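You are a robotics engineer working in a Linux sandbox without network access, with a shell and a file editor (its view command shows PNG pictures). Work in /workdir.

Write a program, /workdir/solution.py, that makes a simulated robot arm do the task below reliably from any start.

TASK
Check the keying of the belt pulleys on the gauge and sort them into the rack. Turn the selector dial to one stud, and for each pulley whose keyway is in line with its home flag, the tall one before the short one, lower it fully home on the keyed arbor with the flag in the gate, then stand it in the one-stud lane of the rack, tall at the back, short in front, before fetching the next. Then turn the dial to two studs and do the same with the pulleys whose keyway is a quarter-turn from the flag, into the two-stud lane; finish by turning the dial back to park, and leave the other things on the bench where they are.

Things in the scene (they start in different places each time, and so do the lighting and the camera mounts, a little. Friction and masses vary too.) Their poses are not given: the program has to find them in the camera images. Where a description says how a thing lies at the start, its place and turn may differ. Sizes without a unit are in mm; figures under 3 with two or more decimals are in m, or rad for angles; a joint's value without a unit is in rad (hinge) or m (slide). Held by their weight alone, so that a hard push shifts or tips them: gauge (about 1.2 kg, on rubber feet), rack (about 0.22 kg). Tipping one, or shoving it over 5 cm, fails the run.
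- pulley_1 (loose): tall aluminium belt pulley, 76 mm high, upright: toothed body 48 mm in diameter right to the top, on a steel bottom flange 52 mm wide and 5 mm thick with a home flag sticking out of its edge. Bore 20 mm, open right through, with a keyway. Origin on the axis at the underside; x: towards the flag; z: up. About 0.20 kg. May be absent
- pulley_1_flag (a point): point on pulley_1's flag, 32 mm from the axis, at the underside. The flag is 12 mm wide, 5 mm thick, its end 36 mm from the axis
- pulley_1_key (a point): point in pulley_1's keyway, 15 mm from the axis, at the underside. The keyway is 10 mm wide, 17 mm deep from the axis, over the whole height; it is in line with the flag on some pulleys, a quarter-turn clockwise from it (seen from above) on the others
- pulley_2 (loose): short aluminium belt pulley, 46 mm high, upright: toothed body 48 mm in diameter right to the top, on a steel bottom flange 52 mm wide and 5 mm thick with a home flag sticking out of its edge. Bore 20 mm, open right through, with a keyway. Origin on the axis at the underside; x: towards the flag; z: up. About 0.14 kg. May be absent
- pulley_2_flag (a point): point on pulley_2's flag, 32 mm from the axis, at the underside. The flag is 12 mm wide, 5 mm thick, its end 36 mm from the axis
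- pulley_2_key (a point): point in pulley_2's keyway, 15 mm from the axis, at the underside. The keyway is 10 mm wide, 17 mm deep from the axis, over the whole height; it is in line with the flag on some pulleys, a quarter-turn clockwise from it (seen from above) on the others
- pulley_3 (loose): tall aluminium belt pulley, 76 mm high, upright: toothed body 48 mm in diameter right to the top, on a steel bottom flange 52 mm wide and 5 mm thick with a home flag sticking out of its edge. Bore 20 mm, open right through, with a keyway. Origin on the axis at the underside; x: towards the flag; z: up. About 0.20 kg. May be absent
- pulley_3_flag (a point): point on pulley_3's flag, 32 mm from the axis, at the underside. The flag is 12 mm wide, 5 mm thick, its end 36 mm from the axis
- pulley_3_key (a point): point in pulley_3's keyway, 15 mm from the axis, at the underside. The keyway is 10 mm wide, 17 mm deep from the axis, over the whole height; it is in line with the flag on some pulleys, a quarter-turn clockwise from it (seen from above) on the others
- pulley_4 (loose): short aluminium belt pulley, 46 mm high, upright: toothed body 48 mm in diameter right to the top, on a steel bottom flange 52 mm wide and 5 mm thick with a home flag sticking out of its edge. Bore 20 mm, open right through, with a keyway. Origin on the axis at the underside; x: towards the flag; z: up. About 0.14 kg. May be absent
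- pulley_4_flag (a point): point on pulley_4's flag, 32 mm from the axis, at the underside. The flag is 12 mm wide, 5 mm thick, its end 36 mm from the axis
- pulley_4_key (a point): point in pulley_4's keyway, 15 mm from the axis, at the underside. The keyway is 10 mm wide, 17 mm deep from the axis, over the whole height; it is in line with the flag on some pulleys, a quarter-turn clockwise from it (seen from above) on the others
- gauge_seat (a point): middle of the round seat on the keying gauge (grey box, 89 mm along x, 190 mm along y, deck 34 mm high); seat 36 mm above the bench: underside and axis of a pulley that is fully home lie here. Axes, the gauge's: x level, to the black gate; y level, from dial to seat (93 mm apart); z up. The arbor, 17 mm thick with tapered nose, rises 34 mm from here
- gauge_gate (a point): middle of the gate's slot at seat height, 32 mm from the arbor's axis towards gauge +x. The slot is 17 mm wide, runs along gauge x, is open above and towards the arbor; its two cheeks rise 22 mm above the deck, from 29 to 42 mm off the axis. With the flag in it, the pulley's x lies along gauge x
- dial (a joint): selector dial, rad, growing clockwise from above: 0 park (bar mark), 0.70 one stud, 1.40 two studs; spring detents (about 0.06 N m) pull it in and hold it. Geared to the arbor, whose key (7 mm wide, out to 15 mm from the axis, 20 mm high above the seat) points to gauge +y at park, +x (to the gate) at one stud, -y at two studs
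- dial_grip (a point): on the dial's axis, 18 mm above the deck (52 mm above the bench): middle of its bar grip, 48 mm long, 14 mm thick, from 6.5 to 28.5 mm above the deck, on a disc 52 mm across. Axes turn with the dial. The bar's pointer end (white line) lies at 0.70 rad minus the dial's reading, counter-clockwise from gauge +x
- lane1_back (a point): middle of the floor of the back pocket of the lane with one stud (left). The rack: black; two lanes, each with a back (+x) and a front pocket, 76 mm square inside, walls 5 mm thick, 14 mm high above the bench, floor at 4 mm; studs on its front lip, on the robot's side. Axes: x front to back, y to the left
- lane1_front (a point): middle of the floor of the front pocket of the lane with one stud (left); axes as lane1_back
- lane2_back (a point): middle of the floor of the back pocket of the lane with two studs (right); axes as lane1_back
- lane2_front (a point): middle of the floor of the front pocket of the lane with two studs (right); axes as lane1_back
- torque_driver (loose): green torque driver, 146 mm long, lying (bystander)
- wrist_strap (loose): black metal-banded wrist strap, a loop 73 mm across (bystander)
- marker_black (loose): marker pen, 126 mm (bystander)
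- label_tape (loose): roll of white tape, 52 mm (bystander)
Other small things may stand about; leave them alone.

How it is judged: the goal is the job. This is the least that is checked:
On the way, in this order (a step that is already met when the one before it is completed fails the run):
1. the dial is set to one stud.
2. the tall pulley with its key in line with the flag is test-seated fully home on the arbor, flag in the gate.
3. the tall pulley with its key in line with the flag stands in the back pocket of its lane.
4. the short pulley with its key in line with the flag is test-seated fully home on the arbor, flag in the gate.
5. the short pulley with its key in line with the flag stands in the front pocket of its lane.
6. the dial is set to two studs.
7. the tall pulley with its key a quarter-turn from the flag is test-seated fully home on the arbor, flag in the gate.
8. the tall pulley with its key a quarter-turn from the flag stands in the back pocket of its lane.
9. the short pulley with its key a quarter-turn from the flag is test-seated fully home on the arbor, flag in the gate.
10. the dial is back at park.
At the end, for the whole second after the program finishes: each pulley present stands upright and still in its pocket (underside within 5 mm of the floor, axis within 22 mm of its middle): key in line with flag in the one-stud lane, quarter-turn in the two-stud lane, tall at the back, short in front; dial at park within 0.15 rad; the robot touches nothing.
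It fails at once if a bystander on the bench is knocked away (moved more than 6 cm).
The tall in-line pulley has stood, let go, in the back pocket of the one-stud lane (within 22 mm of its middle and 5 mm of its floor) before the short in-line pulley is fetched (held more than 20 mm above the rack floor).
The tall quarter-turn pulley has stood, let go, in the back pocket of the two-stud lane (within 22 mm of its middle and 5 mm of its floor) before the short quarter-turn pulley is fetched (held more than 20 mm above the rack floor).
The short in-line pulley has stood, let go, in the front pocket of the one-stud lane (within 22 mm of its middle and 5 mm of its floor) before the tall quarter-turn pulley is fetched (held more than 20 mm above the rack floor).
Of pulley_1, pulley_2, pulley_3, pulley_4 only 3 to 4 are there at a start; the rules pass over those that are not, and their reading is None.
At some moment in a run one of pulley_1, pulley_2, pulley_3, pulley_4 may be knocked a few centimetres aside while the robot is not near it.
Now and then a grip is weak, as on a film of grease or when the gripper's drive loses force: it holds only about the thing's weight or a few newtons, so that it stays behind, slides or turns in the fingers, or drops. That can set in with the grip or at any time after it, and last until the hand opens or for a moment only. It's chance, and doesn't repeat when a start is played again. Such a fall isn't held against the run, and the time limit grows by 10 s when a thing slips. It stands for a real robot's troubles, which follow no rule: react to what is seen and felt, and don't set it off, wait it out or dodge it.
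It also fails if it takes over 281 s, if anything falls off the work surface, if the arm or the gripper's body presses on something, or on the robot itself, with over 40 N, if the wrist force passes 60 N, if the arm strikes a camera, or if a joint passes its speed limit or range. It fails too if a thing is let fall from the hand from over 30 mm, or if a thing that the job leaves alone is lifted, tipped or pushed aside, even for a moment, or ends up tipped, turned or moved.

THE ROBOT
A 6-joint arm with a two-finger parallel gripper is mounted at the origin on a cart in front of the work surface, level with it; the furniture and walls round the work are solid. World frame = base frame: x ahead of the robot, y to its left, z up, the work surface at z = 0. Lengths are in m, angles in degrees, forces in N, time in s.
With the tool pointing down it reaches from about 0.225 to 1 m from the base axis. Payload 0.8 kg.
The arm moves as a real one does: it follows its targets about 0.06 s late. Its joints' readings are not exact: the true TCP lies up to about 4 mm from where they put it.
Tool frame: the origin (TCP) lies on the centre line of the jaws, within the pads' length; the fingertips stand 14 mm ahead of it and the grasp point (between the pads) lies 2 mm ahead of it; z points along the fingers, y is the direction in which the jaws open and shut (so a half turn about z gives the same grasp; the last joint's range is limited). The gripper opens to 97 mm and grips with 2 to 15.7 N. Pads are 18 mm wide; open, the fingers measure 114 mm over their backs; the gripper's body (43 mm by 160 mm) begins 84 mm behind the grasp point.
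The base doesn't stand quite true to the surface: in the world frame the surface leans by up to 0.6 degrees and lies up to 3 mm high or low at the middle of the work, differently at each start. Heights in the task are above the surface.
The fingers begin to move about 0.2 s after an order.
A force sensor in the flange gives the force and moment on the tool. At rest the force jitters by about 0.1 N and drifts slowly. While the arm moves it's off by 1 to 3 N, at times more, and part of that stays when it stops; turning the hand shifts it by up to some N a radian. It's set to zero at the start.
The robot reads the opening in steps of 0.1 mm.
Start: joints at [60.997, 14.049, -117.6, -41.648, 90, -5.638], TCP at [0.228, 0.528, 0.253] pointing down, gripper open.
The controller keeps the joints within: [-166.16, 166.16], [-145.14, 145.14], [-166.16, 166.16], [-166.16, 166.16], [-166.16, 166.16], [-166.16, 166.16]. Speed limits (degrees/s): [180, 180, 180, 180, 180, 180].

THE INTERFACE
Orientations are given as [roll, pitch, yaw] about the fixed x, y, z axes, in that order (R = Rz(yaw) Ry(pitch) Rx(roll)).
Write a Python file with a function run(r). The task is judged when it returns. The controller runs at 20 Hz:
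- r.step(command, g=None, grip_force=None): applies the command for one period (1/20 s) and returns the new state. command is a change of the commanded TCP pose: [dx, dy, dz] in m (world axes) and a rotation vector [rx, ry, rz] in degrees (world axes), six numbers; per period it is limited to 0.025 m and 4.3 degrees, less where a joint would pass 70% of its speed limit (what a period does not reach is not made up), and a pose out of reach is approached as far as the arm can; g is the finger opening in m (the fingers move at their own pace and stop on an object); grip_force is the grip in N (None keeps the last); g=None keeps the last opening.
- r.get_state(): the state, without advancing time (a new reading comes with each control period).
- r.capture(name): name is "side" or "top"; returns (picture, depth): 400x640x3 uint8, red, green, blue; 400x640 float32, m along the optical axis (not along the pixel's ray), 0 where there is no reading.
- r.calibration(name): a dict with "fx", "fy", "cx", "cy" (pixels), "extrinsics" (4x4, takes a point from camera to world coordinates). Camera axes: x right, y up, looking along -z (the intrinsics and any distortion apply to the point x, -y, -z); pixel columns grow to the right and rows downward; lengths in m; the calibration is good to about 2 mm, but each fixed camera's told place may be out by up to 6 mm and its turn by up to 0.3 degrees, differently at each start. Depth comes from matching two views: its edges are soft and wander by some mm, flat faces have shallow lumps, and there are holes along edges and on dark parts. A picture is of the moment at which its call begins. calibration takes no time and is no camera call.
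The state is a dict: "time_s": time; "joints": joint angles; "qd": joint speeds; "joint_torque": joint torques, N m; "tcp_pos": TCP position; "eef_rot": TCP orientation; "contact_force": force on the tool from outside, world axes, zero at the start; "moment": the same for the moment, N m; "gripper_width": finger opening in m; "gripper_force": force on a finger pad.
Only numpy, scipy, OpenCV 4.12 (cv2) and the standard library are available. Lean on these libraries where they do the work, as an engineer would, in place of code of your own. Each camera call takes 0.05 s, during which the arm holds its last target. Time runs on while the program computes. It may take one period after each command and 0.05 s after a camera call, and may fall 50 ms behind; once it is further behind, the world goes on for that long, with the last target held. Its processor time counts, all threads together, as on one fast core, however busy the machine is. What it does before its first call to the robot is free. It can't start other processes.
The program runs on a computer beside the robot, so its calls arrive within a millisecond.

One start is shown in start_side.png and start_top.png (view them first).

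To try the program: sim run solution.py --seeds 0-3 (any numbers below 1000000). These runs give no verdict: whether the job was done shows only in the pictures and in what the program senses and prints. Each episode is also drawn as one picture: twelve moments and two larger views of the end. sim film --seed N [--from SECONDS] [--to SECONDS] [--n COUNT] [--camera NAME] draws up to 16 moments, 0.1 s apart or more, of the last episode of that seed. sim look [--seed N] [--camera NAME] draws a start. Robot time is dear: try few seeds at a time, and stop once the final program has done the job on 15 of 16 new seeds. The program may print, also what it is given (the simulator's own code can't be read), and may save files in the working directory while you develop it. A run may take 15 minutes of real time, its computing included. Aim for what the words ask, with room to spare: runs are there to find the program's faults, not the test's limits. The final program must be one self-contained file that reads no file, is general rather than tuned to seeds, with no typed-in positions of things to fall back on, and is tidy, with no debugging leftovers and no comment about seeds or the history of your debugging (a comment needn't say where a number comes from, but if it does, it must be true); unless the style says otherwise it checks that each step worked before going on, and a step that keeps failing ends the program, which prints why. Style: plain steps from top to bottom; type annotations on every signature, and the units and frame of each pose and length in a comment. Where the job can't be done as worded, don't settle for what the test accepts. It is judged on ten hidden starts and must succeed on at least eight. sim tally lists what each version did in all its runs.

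View /workdir/start_side.png

View /workdir/start_top.png

```bash
cd /workdir; ls -la; sim --help; sim run --help; sim look --help; sim film --help; nproc; python3 -V
```

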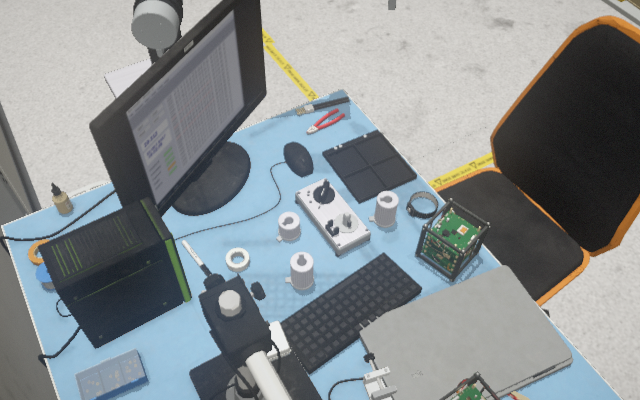

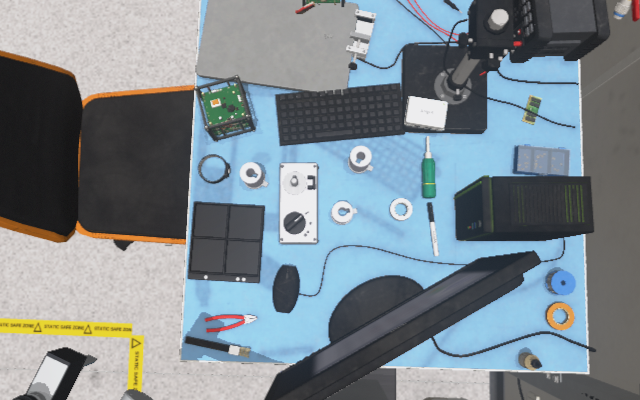

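```text
total 720
drwxr-xr-x  3 agent agent   4096 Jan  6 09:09 .
drwxr-xr-x 23 root  root    4096 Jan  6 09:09 ..
drwxr-xr-x  2 agent agent   4096 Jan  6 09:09 pics
-rw-r--r--  1 agent agent 389891 Jan  1  1970 start_side.png
-rw-r--r--  1 agent agent 330726 Jan  1  1970 start_top.png
usage: sim [-h] {run,look,film,tally} ...

positional arguments:
  {run,look,film,tally}

options:
  -h, --help            show this help message and exit
usage: sim run [-h] [--seeds SEEDS] [--film] program

positional arguments:
  program

options:
  -h, --help     show this help message and exit
  --seeds SEEDS
  --film
usage: sim look [-h] [--seed SEED] [--camera CAMERA]

options:
  -h, --help       show this help message and exit
  --seed SEED
  --camera CAMERA
usage: sim film [-h] [--seed SEED] [--from START] [--to STOP] [--n N]
                [--camera CAMERA]

options:
  -h, --help       show this help message and exit
  --seed SEED
  --from START
  --to STOP
  --n N
  --camera CAMERA
4
Python 3.13.15
```

```bash
cd /workdir; mkdir -p data; cat > grab.py <<'E'
import numpy as np, pickle, os, time
def run(r):
    d={}
    s=r.get_state(); print(s)
    for n in ("top","side"):
        d[n]=[r.capture(n) for _ in range(6)]
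        d[n+"_cal"]=r.calibration(n); print(n,d[n+"_cal"])
    d['s']=s
    k=len(os.listdir('/workdir/data'))
    pickle.dump(d,open(f'/workdir/data/g_{int(time.time()*1000)}.pkl','wb'))
E
time sim run grab.py --seeds 0-1; ls -la data pics; python3 -c "import matplotlib; print(1)"; pip list 2>/dev/null
```

```text
seed 0: ran (1.9 s)
  peaks (forces smoothed over 0.04 s; joint_speed as a share of its limit): {'wrist_N': 0.02, 'joint_speed': 0.0}
  printed:
    {'time_s': 0.0, 'joints': array([  60.997031  ,   14.08316903, -117.64164618,  -41.6054993 ,
             90.00015581,   -5.63825051]), 'qd': array([ 0.06456531, -0.03456525, -0.11713595,  0.02151049, -0.11763075,
           -0.00173304]), 'joint_torque': array([-9.12733753e-03, -1.85187238e+01,  7.99790359e+00, -1.51583870e+00,
           -2.86652969e-03,  8.20451294e-03]), 'tcp_pos': array([0.2277987 , 0.52739907, 0.2517241 ]), 'eef_rot': array([-1.79988122e+02,  1.18723365e-01,  6.66352937e+01]), 'contact_force': array([0., 0., 0.]), 'moment': array([-6.64674756e-05, -9.35218616e-04,  5.65723467e-04]), 'gripper_force': 0.0, 'gripper_width': 0.096556}
    top {'fx': 580.6174031611793, 'fy': 580.6174031611793, 'cx': 316.8326785496938, 'cy': 204.6812333961072, 'extrinsics': array([[ 0.00265574,  0.99346113, -0.11413996,  0.45391269],
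           [-0.99998975,  0.00221978, -0.00394643,  0.08840722],
           [-0.00366726,  0.11414927,  0.99345684,  1.37160852],
           [ 0.        ,  0.        ,  0.        ,  1.        ]])}
    side {'fx': 595.885156404673, 'fy': 595.885156404673, 'cx': 308.6566581633443, 'cy': 199.76469723733388, 'extrinsics': array([[ 0.5125595 , -0.69311464,  0.50682824,  1.24310337],
           [ 0.8586314 ,  0.41779521, -0.29698366, -0.32250889],
           [-0.00590669,  0.58740043,  0.80927489,  1.12540767],
           [ 0.        ,  0.        ,  0.        ,  1.        ]])}
seed 1: ran (1.9 s)
  peaks (forces smoothed over 0.04 s; joint_speed as a share of its limit): {'wrist_N': 0.01, 'joint_speed': 0.0}
  printed:
    {'time_s': 0.0, 'joints': array([  60.99754762,   14.0830003 , -117.64204666,  -41.60572666,
             90.00036992,   -5.63783938]), 'qd': array([-0.01654244,  0.02651804, -0.10408344,  0.03735436,  0.11963928,
            0.08359999]), 'joint_torque': array([ -0.094424  , -13.56108232,   8.06502655,  -1.51656267,
             0.01715268,   0.01915723]), 'tcp_pos': array([0.22779208, 0.52739927, 0.25172321]), 'eef_rot': array([-1.79987910e+02,  1.18706771e-01,  6.66353991e+01]), 'contact_force': array([0., 0., 0.]), 'moment': array([0.01083972, 0.00722606, 0.00408452]), 'gripper_force': 0.0, 'gripper_width': 0.096556}
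    top {'fx': 580.6174031611793, 'fy': 580.6174031611793, 'cx': 316.8326785496938, 'cy': 204.6812333961072, 'extrinsics': array([[-0.01920002,  0.99648273, -0.08156914,  0.46475236],
           [-0.99979999, -0.0186789 ,  0.00714707,  0.08609814],
           [ 0.00559831,  0.08169005,  0.99664206,  1.36532563],
           [ 0.        ,  0.        ,  0.        ,  1.        ]])}
    side {'fx': 595.885156404673, 'fy': 595.885156404673, 'cx': 308.6566581633443, 'cy': 199.76469723733388, 'extrinsics': array([[ 0.48805737, -0.70752613,  0.51108392,  1.26998114],
           [ 0.87272798,  0.40369852, -0.27454214, -0.31061828],
           [-0.01207808,  0.58002955,  0.81450588,  1.14277578],
           [ 0.        ,  0.        ,  0.        ,  1.        ]])}
2 run
data:
total 42016
drwxr-xr-x 2 agent agent     4096 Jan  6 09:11 .
drwxr-xr-x 4 agent agent     4096 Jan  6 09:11 ..
-rw-r--r-- 1 agent agent 21506429 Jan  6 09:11 g_1799226712801.pkl
-rw-r--r-- 1 agent agent 21506429 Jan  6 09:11 g_1799226712906.pkl

pics:
total 8
drwxr-xr-x 2 agent agent 4096 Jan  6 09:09 .
drwxr-xr-x 4 agent agent 4096 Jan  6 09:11 ..

real	0m20.711s
user	0m0.031s
sys	0m0.004s
Traceback (most recent call last):
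  File "<string>", line 1, in <module>
    import matplotlib; print(1)
    ^^^^^^^^^^^^^^^^^
ModuleNotFoundError: No module named 'matplotlib'
```

```bash
cd /workdir; python3 -c "import cv2,scipy,numpy; print(cv2.__version__,scipy.__version__)"; cat > v.py <<'E'
import pickle,glob,cv2,numpy as np
fs=sorted(glob.glob('data/g_*.pkl'))
def world(dep,cal):
    v,u=np.mgrid[:400,:640]
    P=np.stack([(u-cal['cx'])/cal['fx']*dep,-(v-cal['cy'])/cal['fy']*dep,-dep],-1)
    E=cal['extrinsics'];return P@E[:3,:3].T+E[:3,3]
for i,f in enumerate(fs):
    d=pickle.load(open(f,'rb'))
    rows=[]
    for n,(x0,y0) in (('top',(170,110)),('side',(220,110))):
        im=np.mean([a for a,b in d[n]],0).astype(np.uint8); dep=d[n][0][1]
        print(np.std([a for a,b in d[n]],0).mean(), np.median(np.std([b for a,b in d[n]],0)))
        W=world(dep,d[n+'_cal'])
        z=cv2.applyColorMap(np.clip((W[...,2]+.01)/.1*255,0,255).astype(np.uint8),cv2.COLORMAP_TURBO); z[dep==0]=0
        c=lambda a:cv2.resize(a[y0:y0+200,x0:x0+260],None,fx=4,fy=4,interpolation=cv2.INTER_NEAREST)
        rows.append(np.hstack([c(im[...,::-1]),c(z)]))
    cv2.imwrite(f'pics/v{i}.png',np.vstack(rows))
E
python3 v.py
```

View /workdir/pics/v0.png

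View /workdir/pics/v1.png

```text
4.12.0 1.16.1
0.35999472903825924 0.0035986672
1.0229251711013483 0.0040891664
0.37579684874107533 0.003579372
1.0348096331434309 0.0041082334
```

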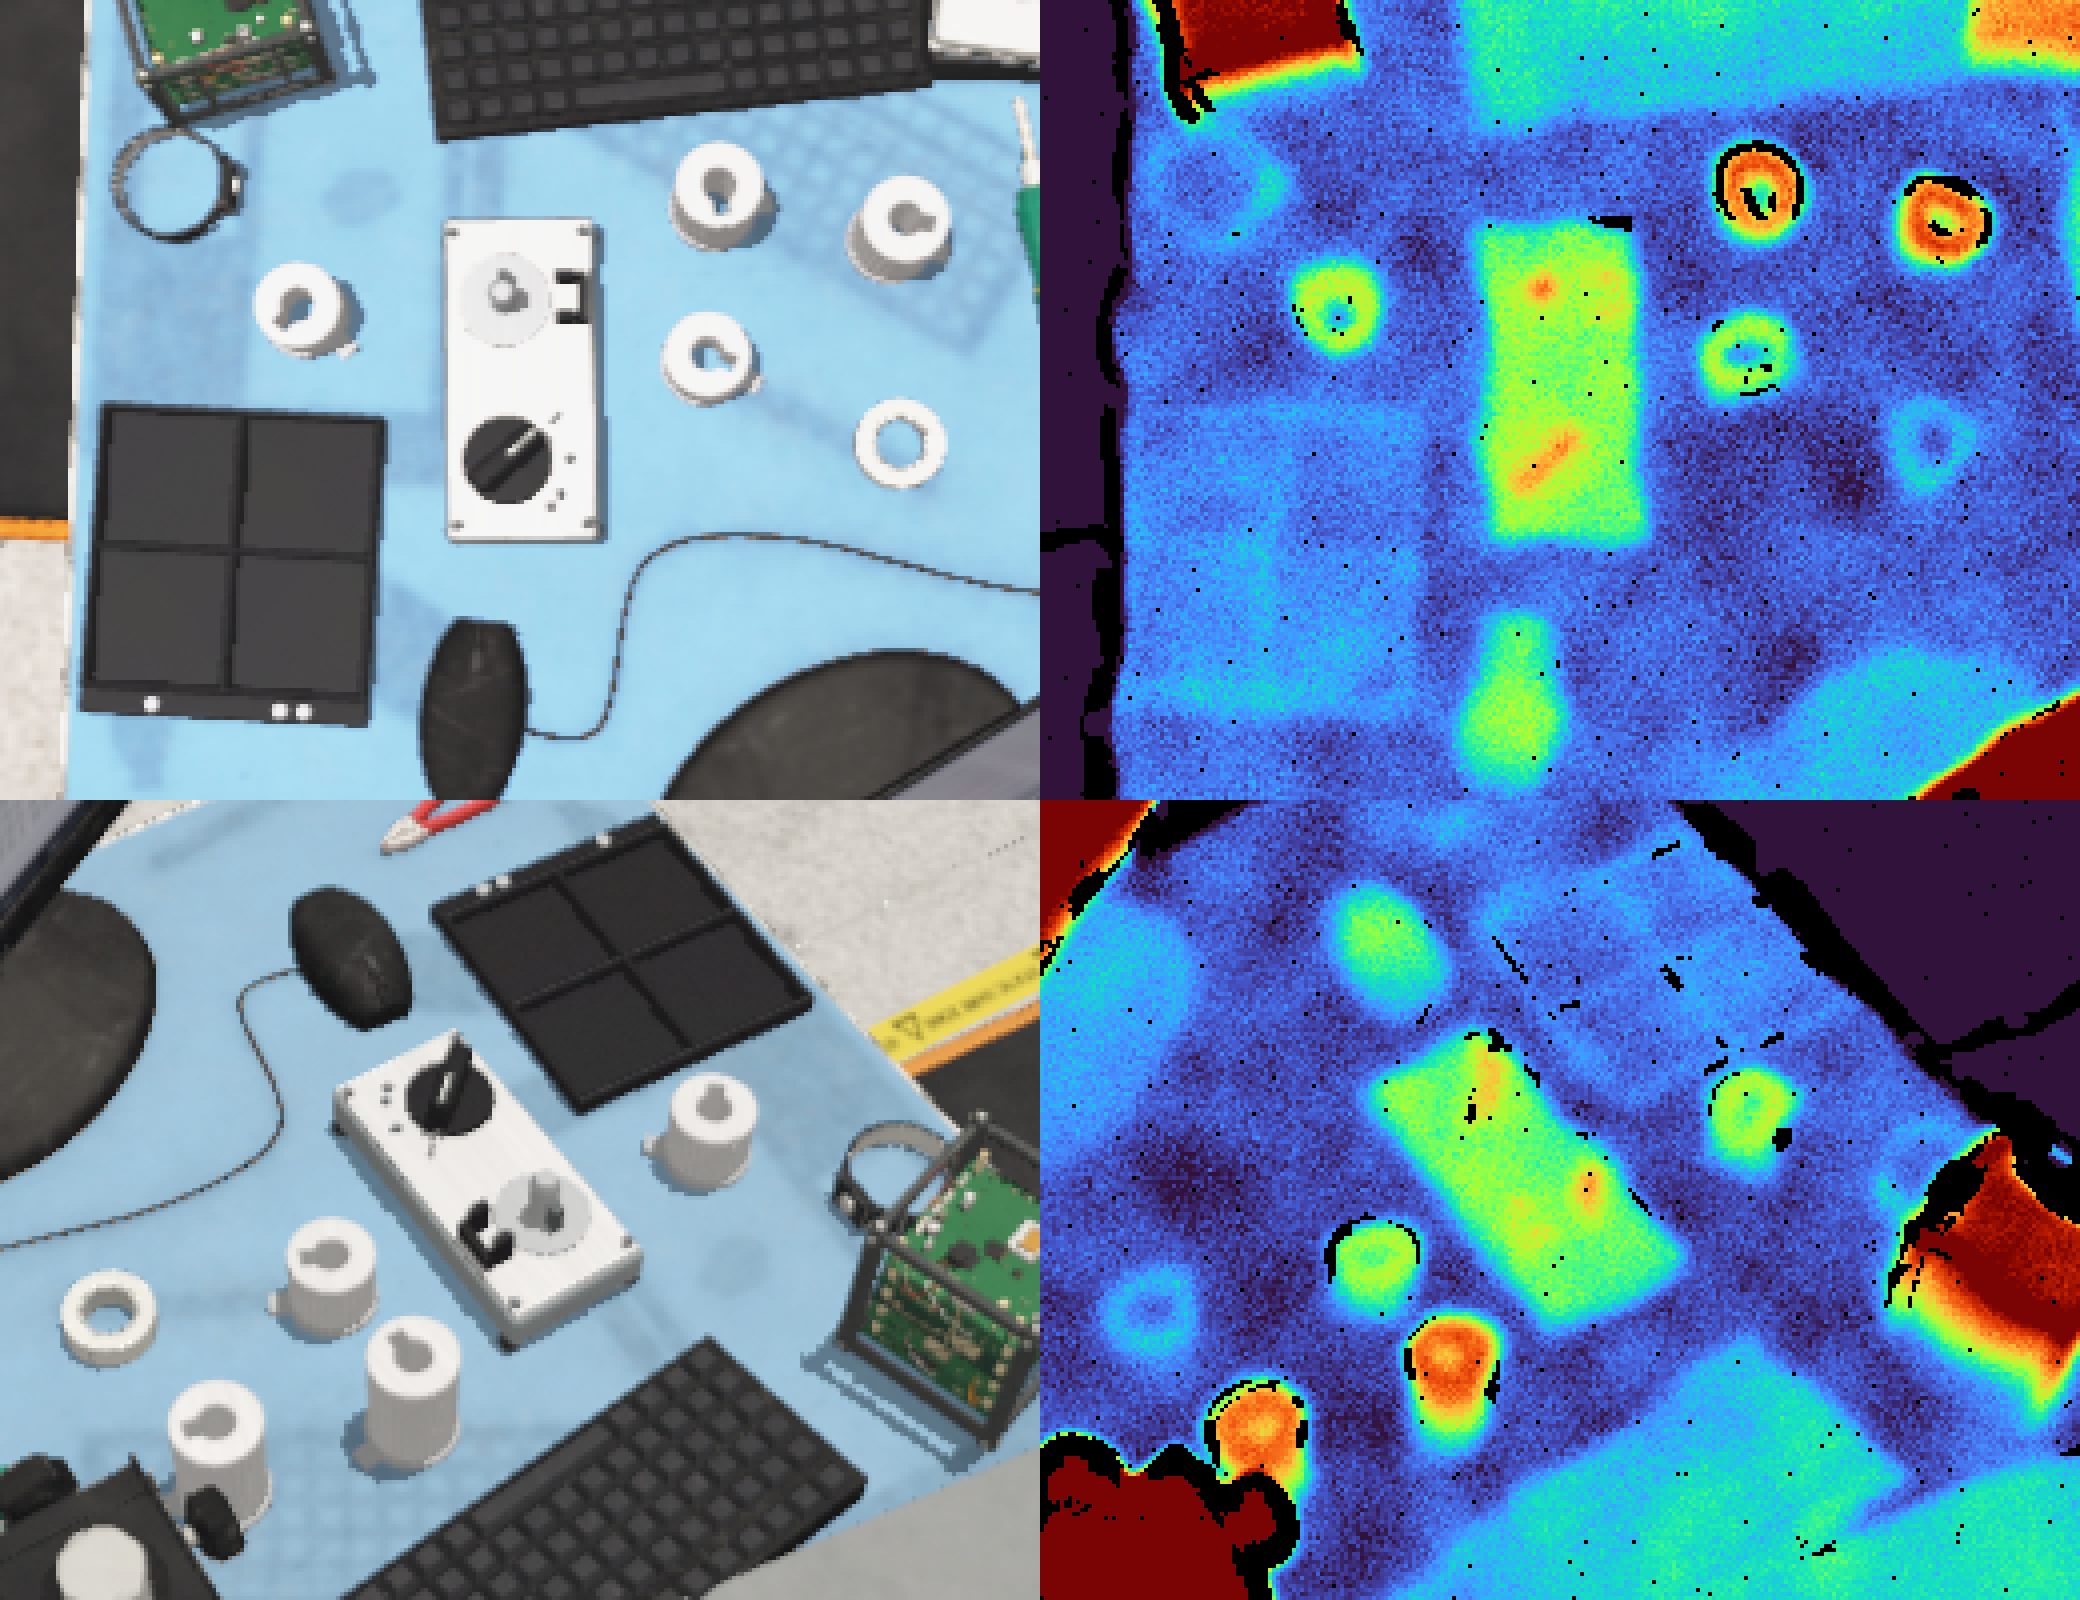

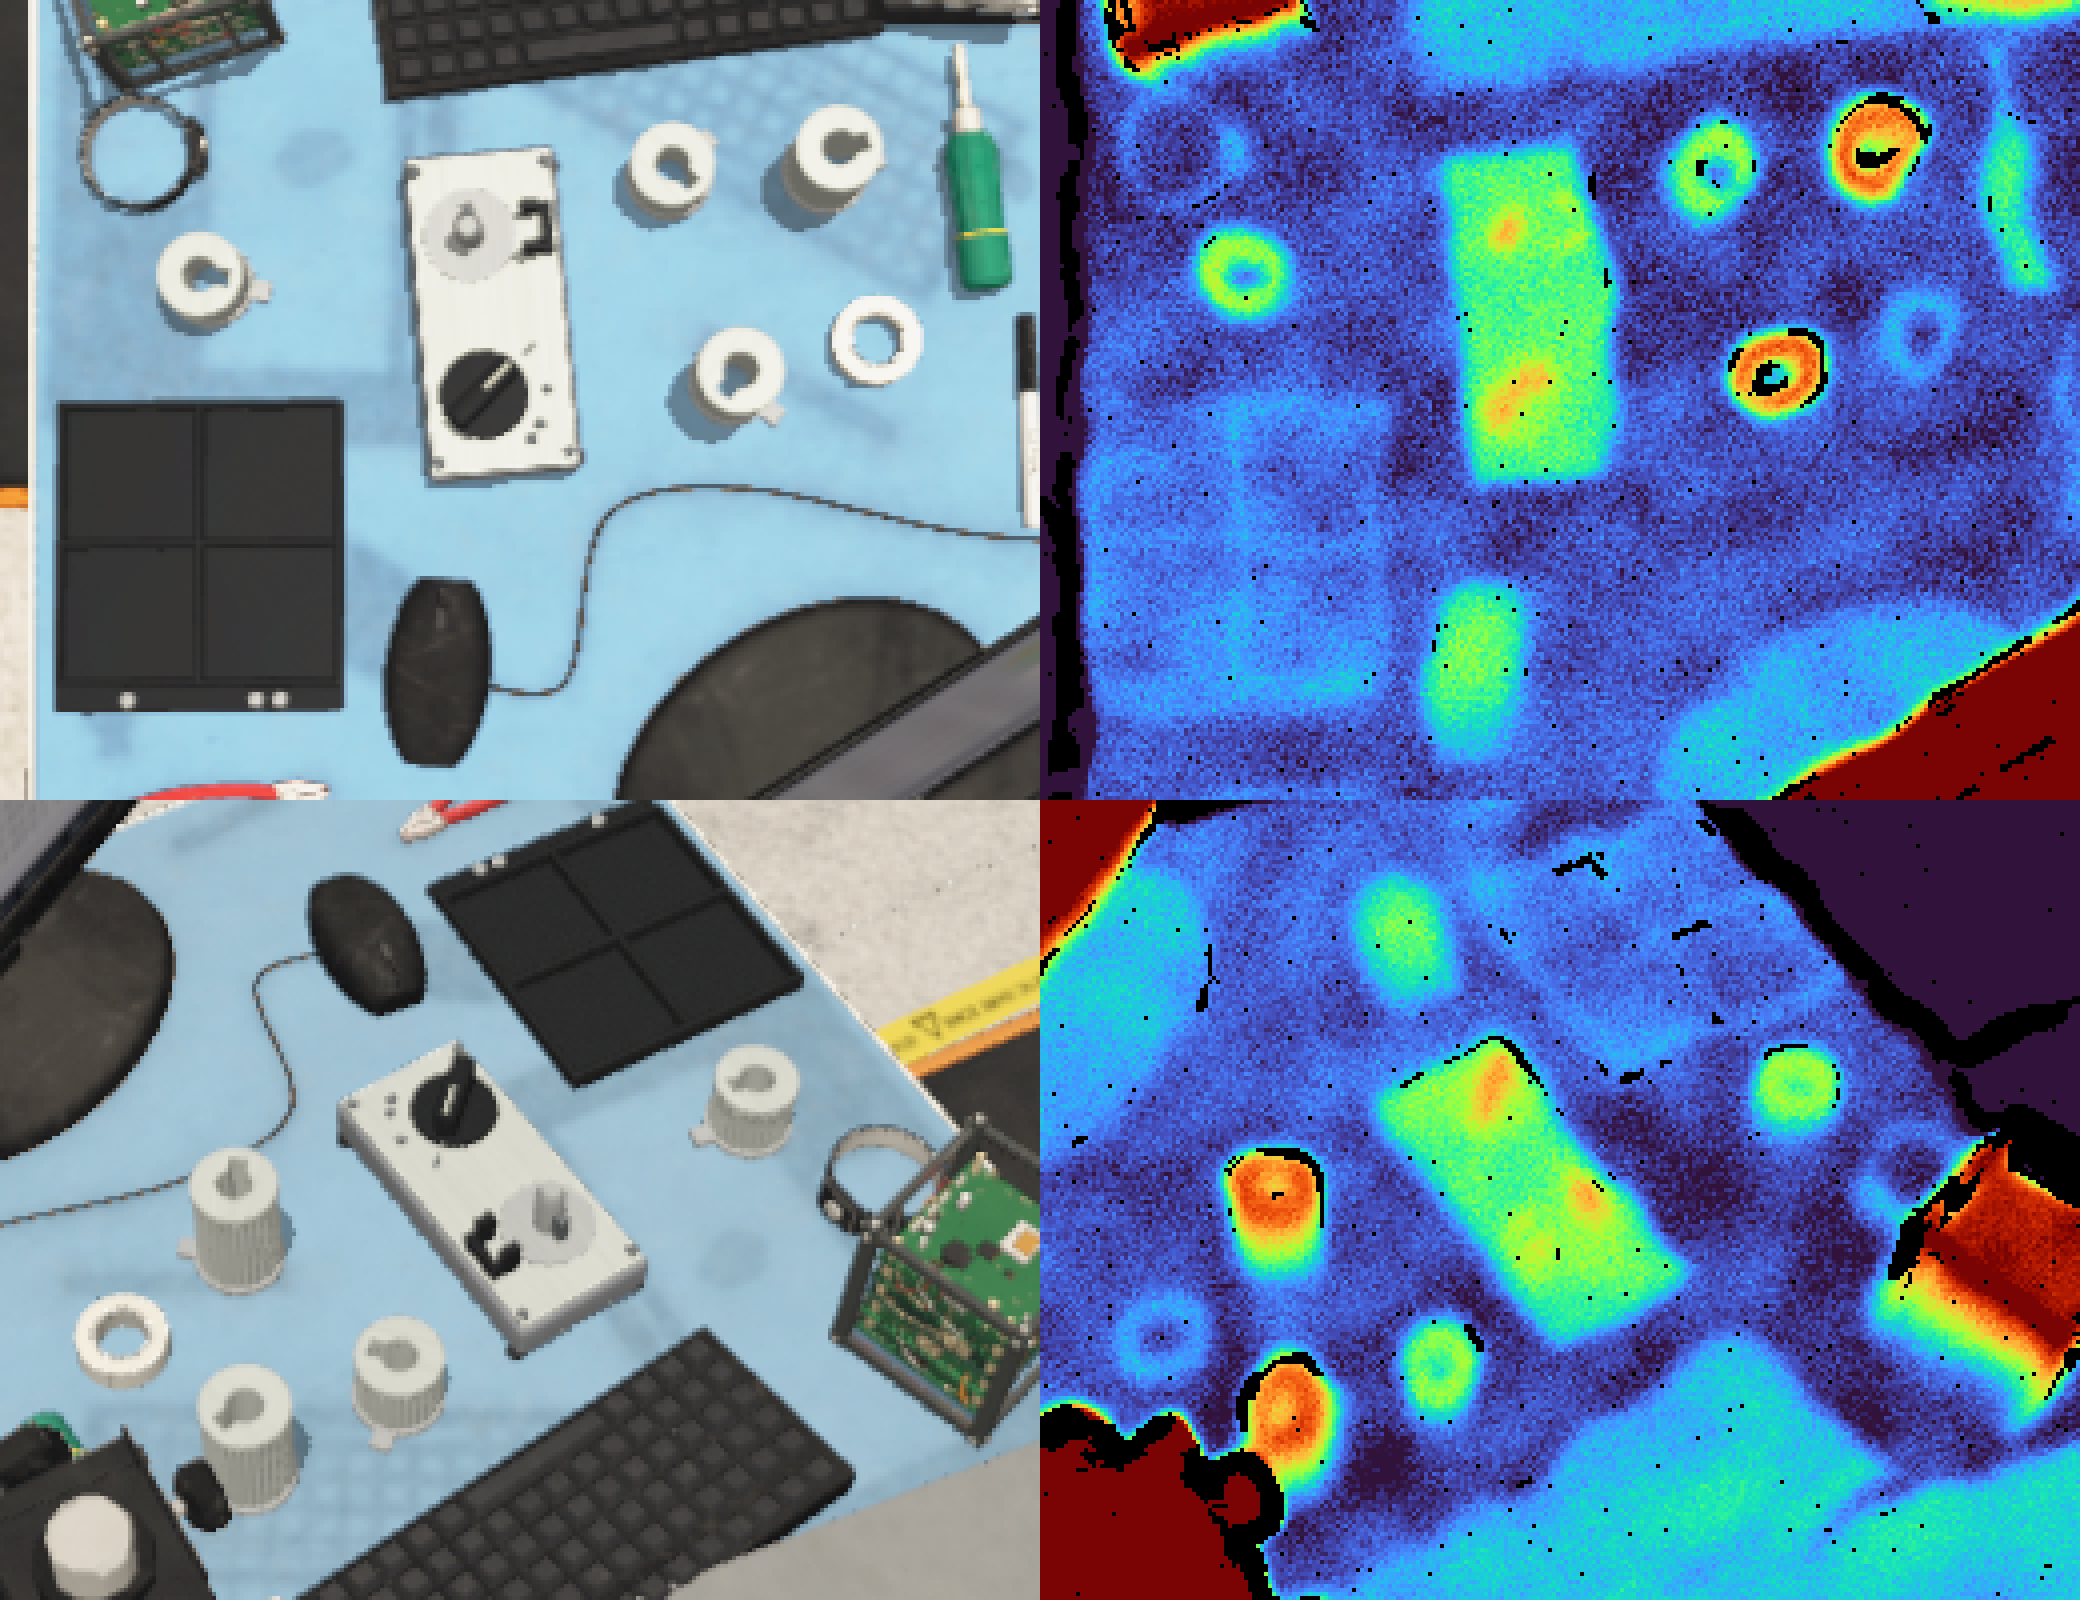

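```bash
cd /workdir; sed -i 's/; print(s)//; s/; print(n,d\[n+"_cal"\])//; s/range(6)/range(4)/' grab.py; sim run grab.py --seeds 2-13 | tail -3; cat > v2.py <<'E'
import pickle,glob,cv2,numpy as np
fs=sorted(glob.glob('data/g_*.pkl'))
def world(dep,cal):
    v,u=np.mgrid[:400,:640]
    P=np.stack([(u-cal['cx'])/cal['fx']*dep,-(v-cal['cy'])/cal['fy']*dep,-dep],-1)
    E=cal['extrinsics'];return P@E[:3,:3].T+E[:3,3]
d=pickle.load(open(fs[0],'rb'))
H=np.full((300,300),-1.)
for n in('top','side'):
    dep=d[n][0][1];W=world(dep,d[n+'_cal'])[dep>0]
    i=((1.25-W[:,0])/.005).astype(int);j=((.75-W[:,1])/.005).astype(int)
    m=(i>=0)&(i<300)&(j>=0)&(j<300)
    np.maximum.at(H,(i[m],j[m]),W[m,2])
z=cv2.applyColorMap(np.clip((H)/.5*255,0,255).astype(np.uint8),cv2.COLORMAP_TURBO); z[H<-.05]=0
z=cv2.resize(z,None,fx=4,fy=4,interpolation=0)
for x in np.arange(-.2,1.25,.1):
    p=int((1.25-x)/.005*4);cv2.line(z,(0,p),(1200,p),(120,120,120));cv2.putText(z,f'{x:.1f}',(0,p),0,.5,(255,255,255))
for y in np.arange(-.7,.75,.1):
    p=int((.75-y)/.005*4);cv2.line(z,(p,0),(p,1200),(120,120,120));cv2.putText(z,f'{y:.1f}',(p,15),0,.5,(255,255,255))
cv2.imwrite('pics/h.png',z)
ims=[pickle.load(open(f,'rb'))['top'][0][0][80:330,160:480,::-1] for f in fs[2:14]]
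cv2.imwrite('pics/m.png',cv2.resize(np.vstack([np.hstack(ims[i*4:i*4+4]) for i in range(3)]),None,fx=1.6,fy=1.6,interpolation=cv2.INTER_CUBIC))
ims=[pickle.load(open(f,'rb'))['side'][0][0][90:340,170:490,::-1] for f in fs[2:14]]
cv2.imwrite('pics/m2.png',cv2.resize(np.vstack([np.hstack(ims[i*4:i*4+4]) for i in range(3)]),None,fx=1.6,fy=1.6,interpolation=cv2.INTER_CUBIC))
E
python3 v2.py; ls pics data
```

View /workdir/pics/h.png

View /workdir/pics/m.png

View /workdir/pics/m2.png

```text
seed 13: ran (1.7 s)
  peaks (forces smoothed over 0.04 s; joint_speed as a share of its limit): {'wrist_N': 0.01, 'joint_speed': 0.0}
12 run
data:
g_1799226712801.pkl
g_1799226712906.pkl
g_1799226771084.pkl
g_1799226771440.pkl
g_1799226774040.pkl
g_1799226774235.pkl
g_1799226789005.pkl
g_1799226791527.pkl
g_1799226796858.pkl
g_1799226797129.pkl
g_1799226804286.pkl
g_1799226806476.pkl
g_1799226812401.pkl
g_1799226812801.pkl

pics:
h.png
m.png
m2.png
v0.png
v1.png
```

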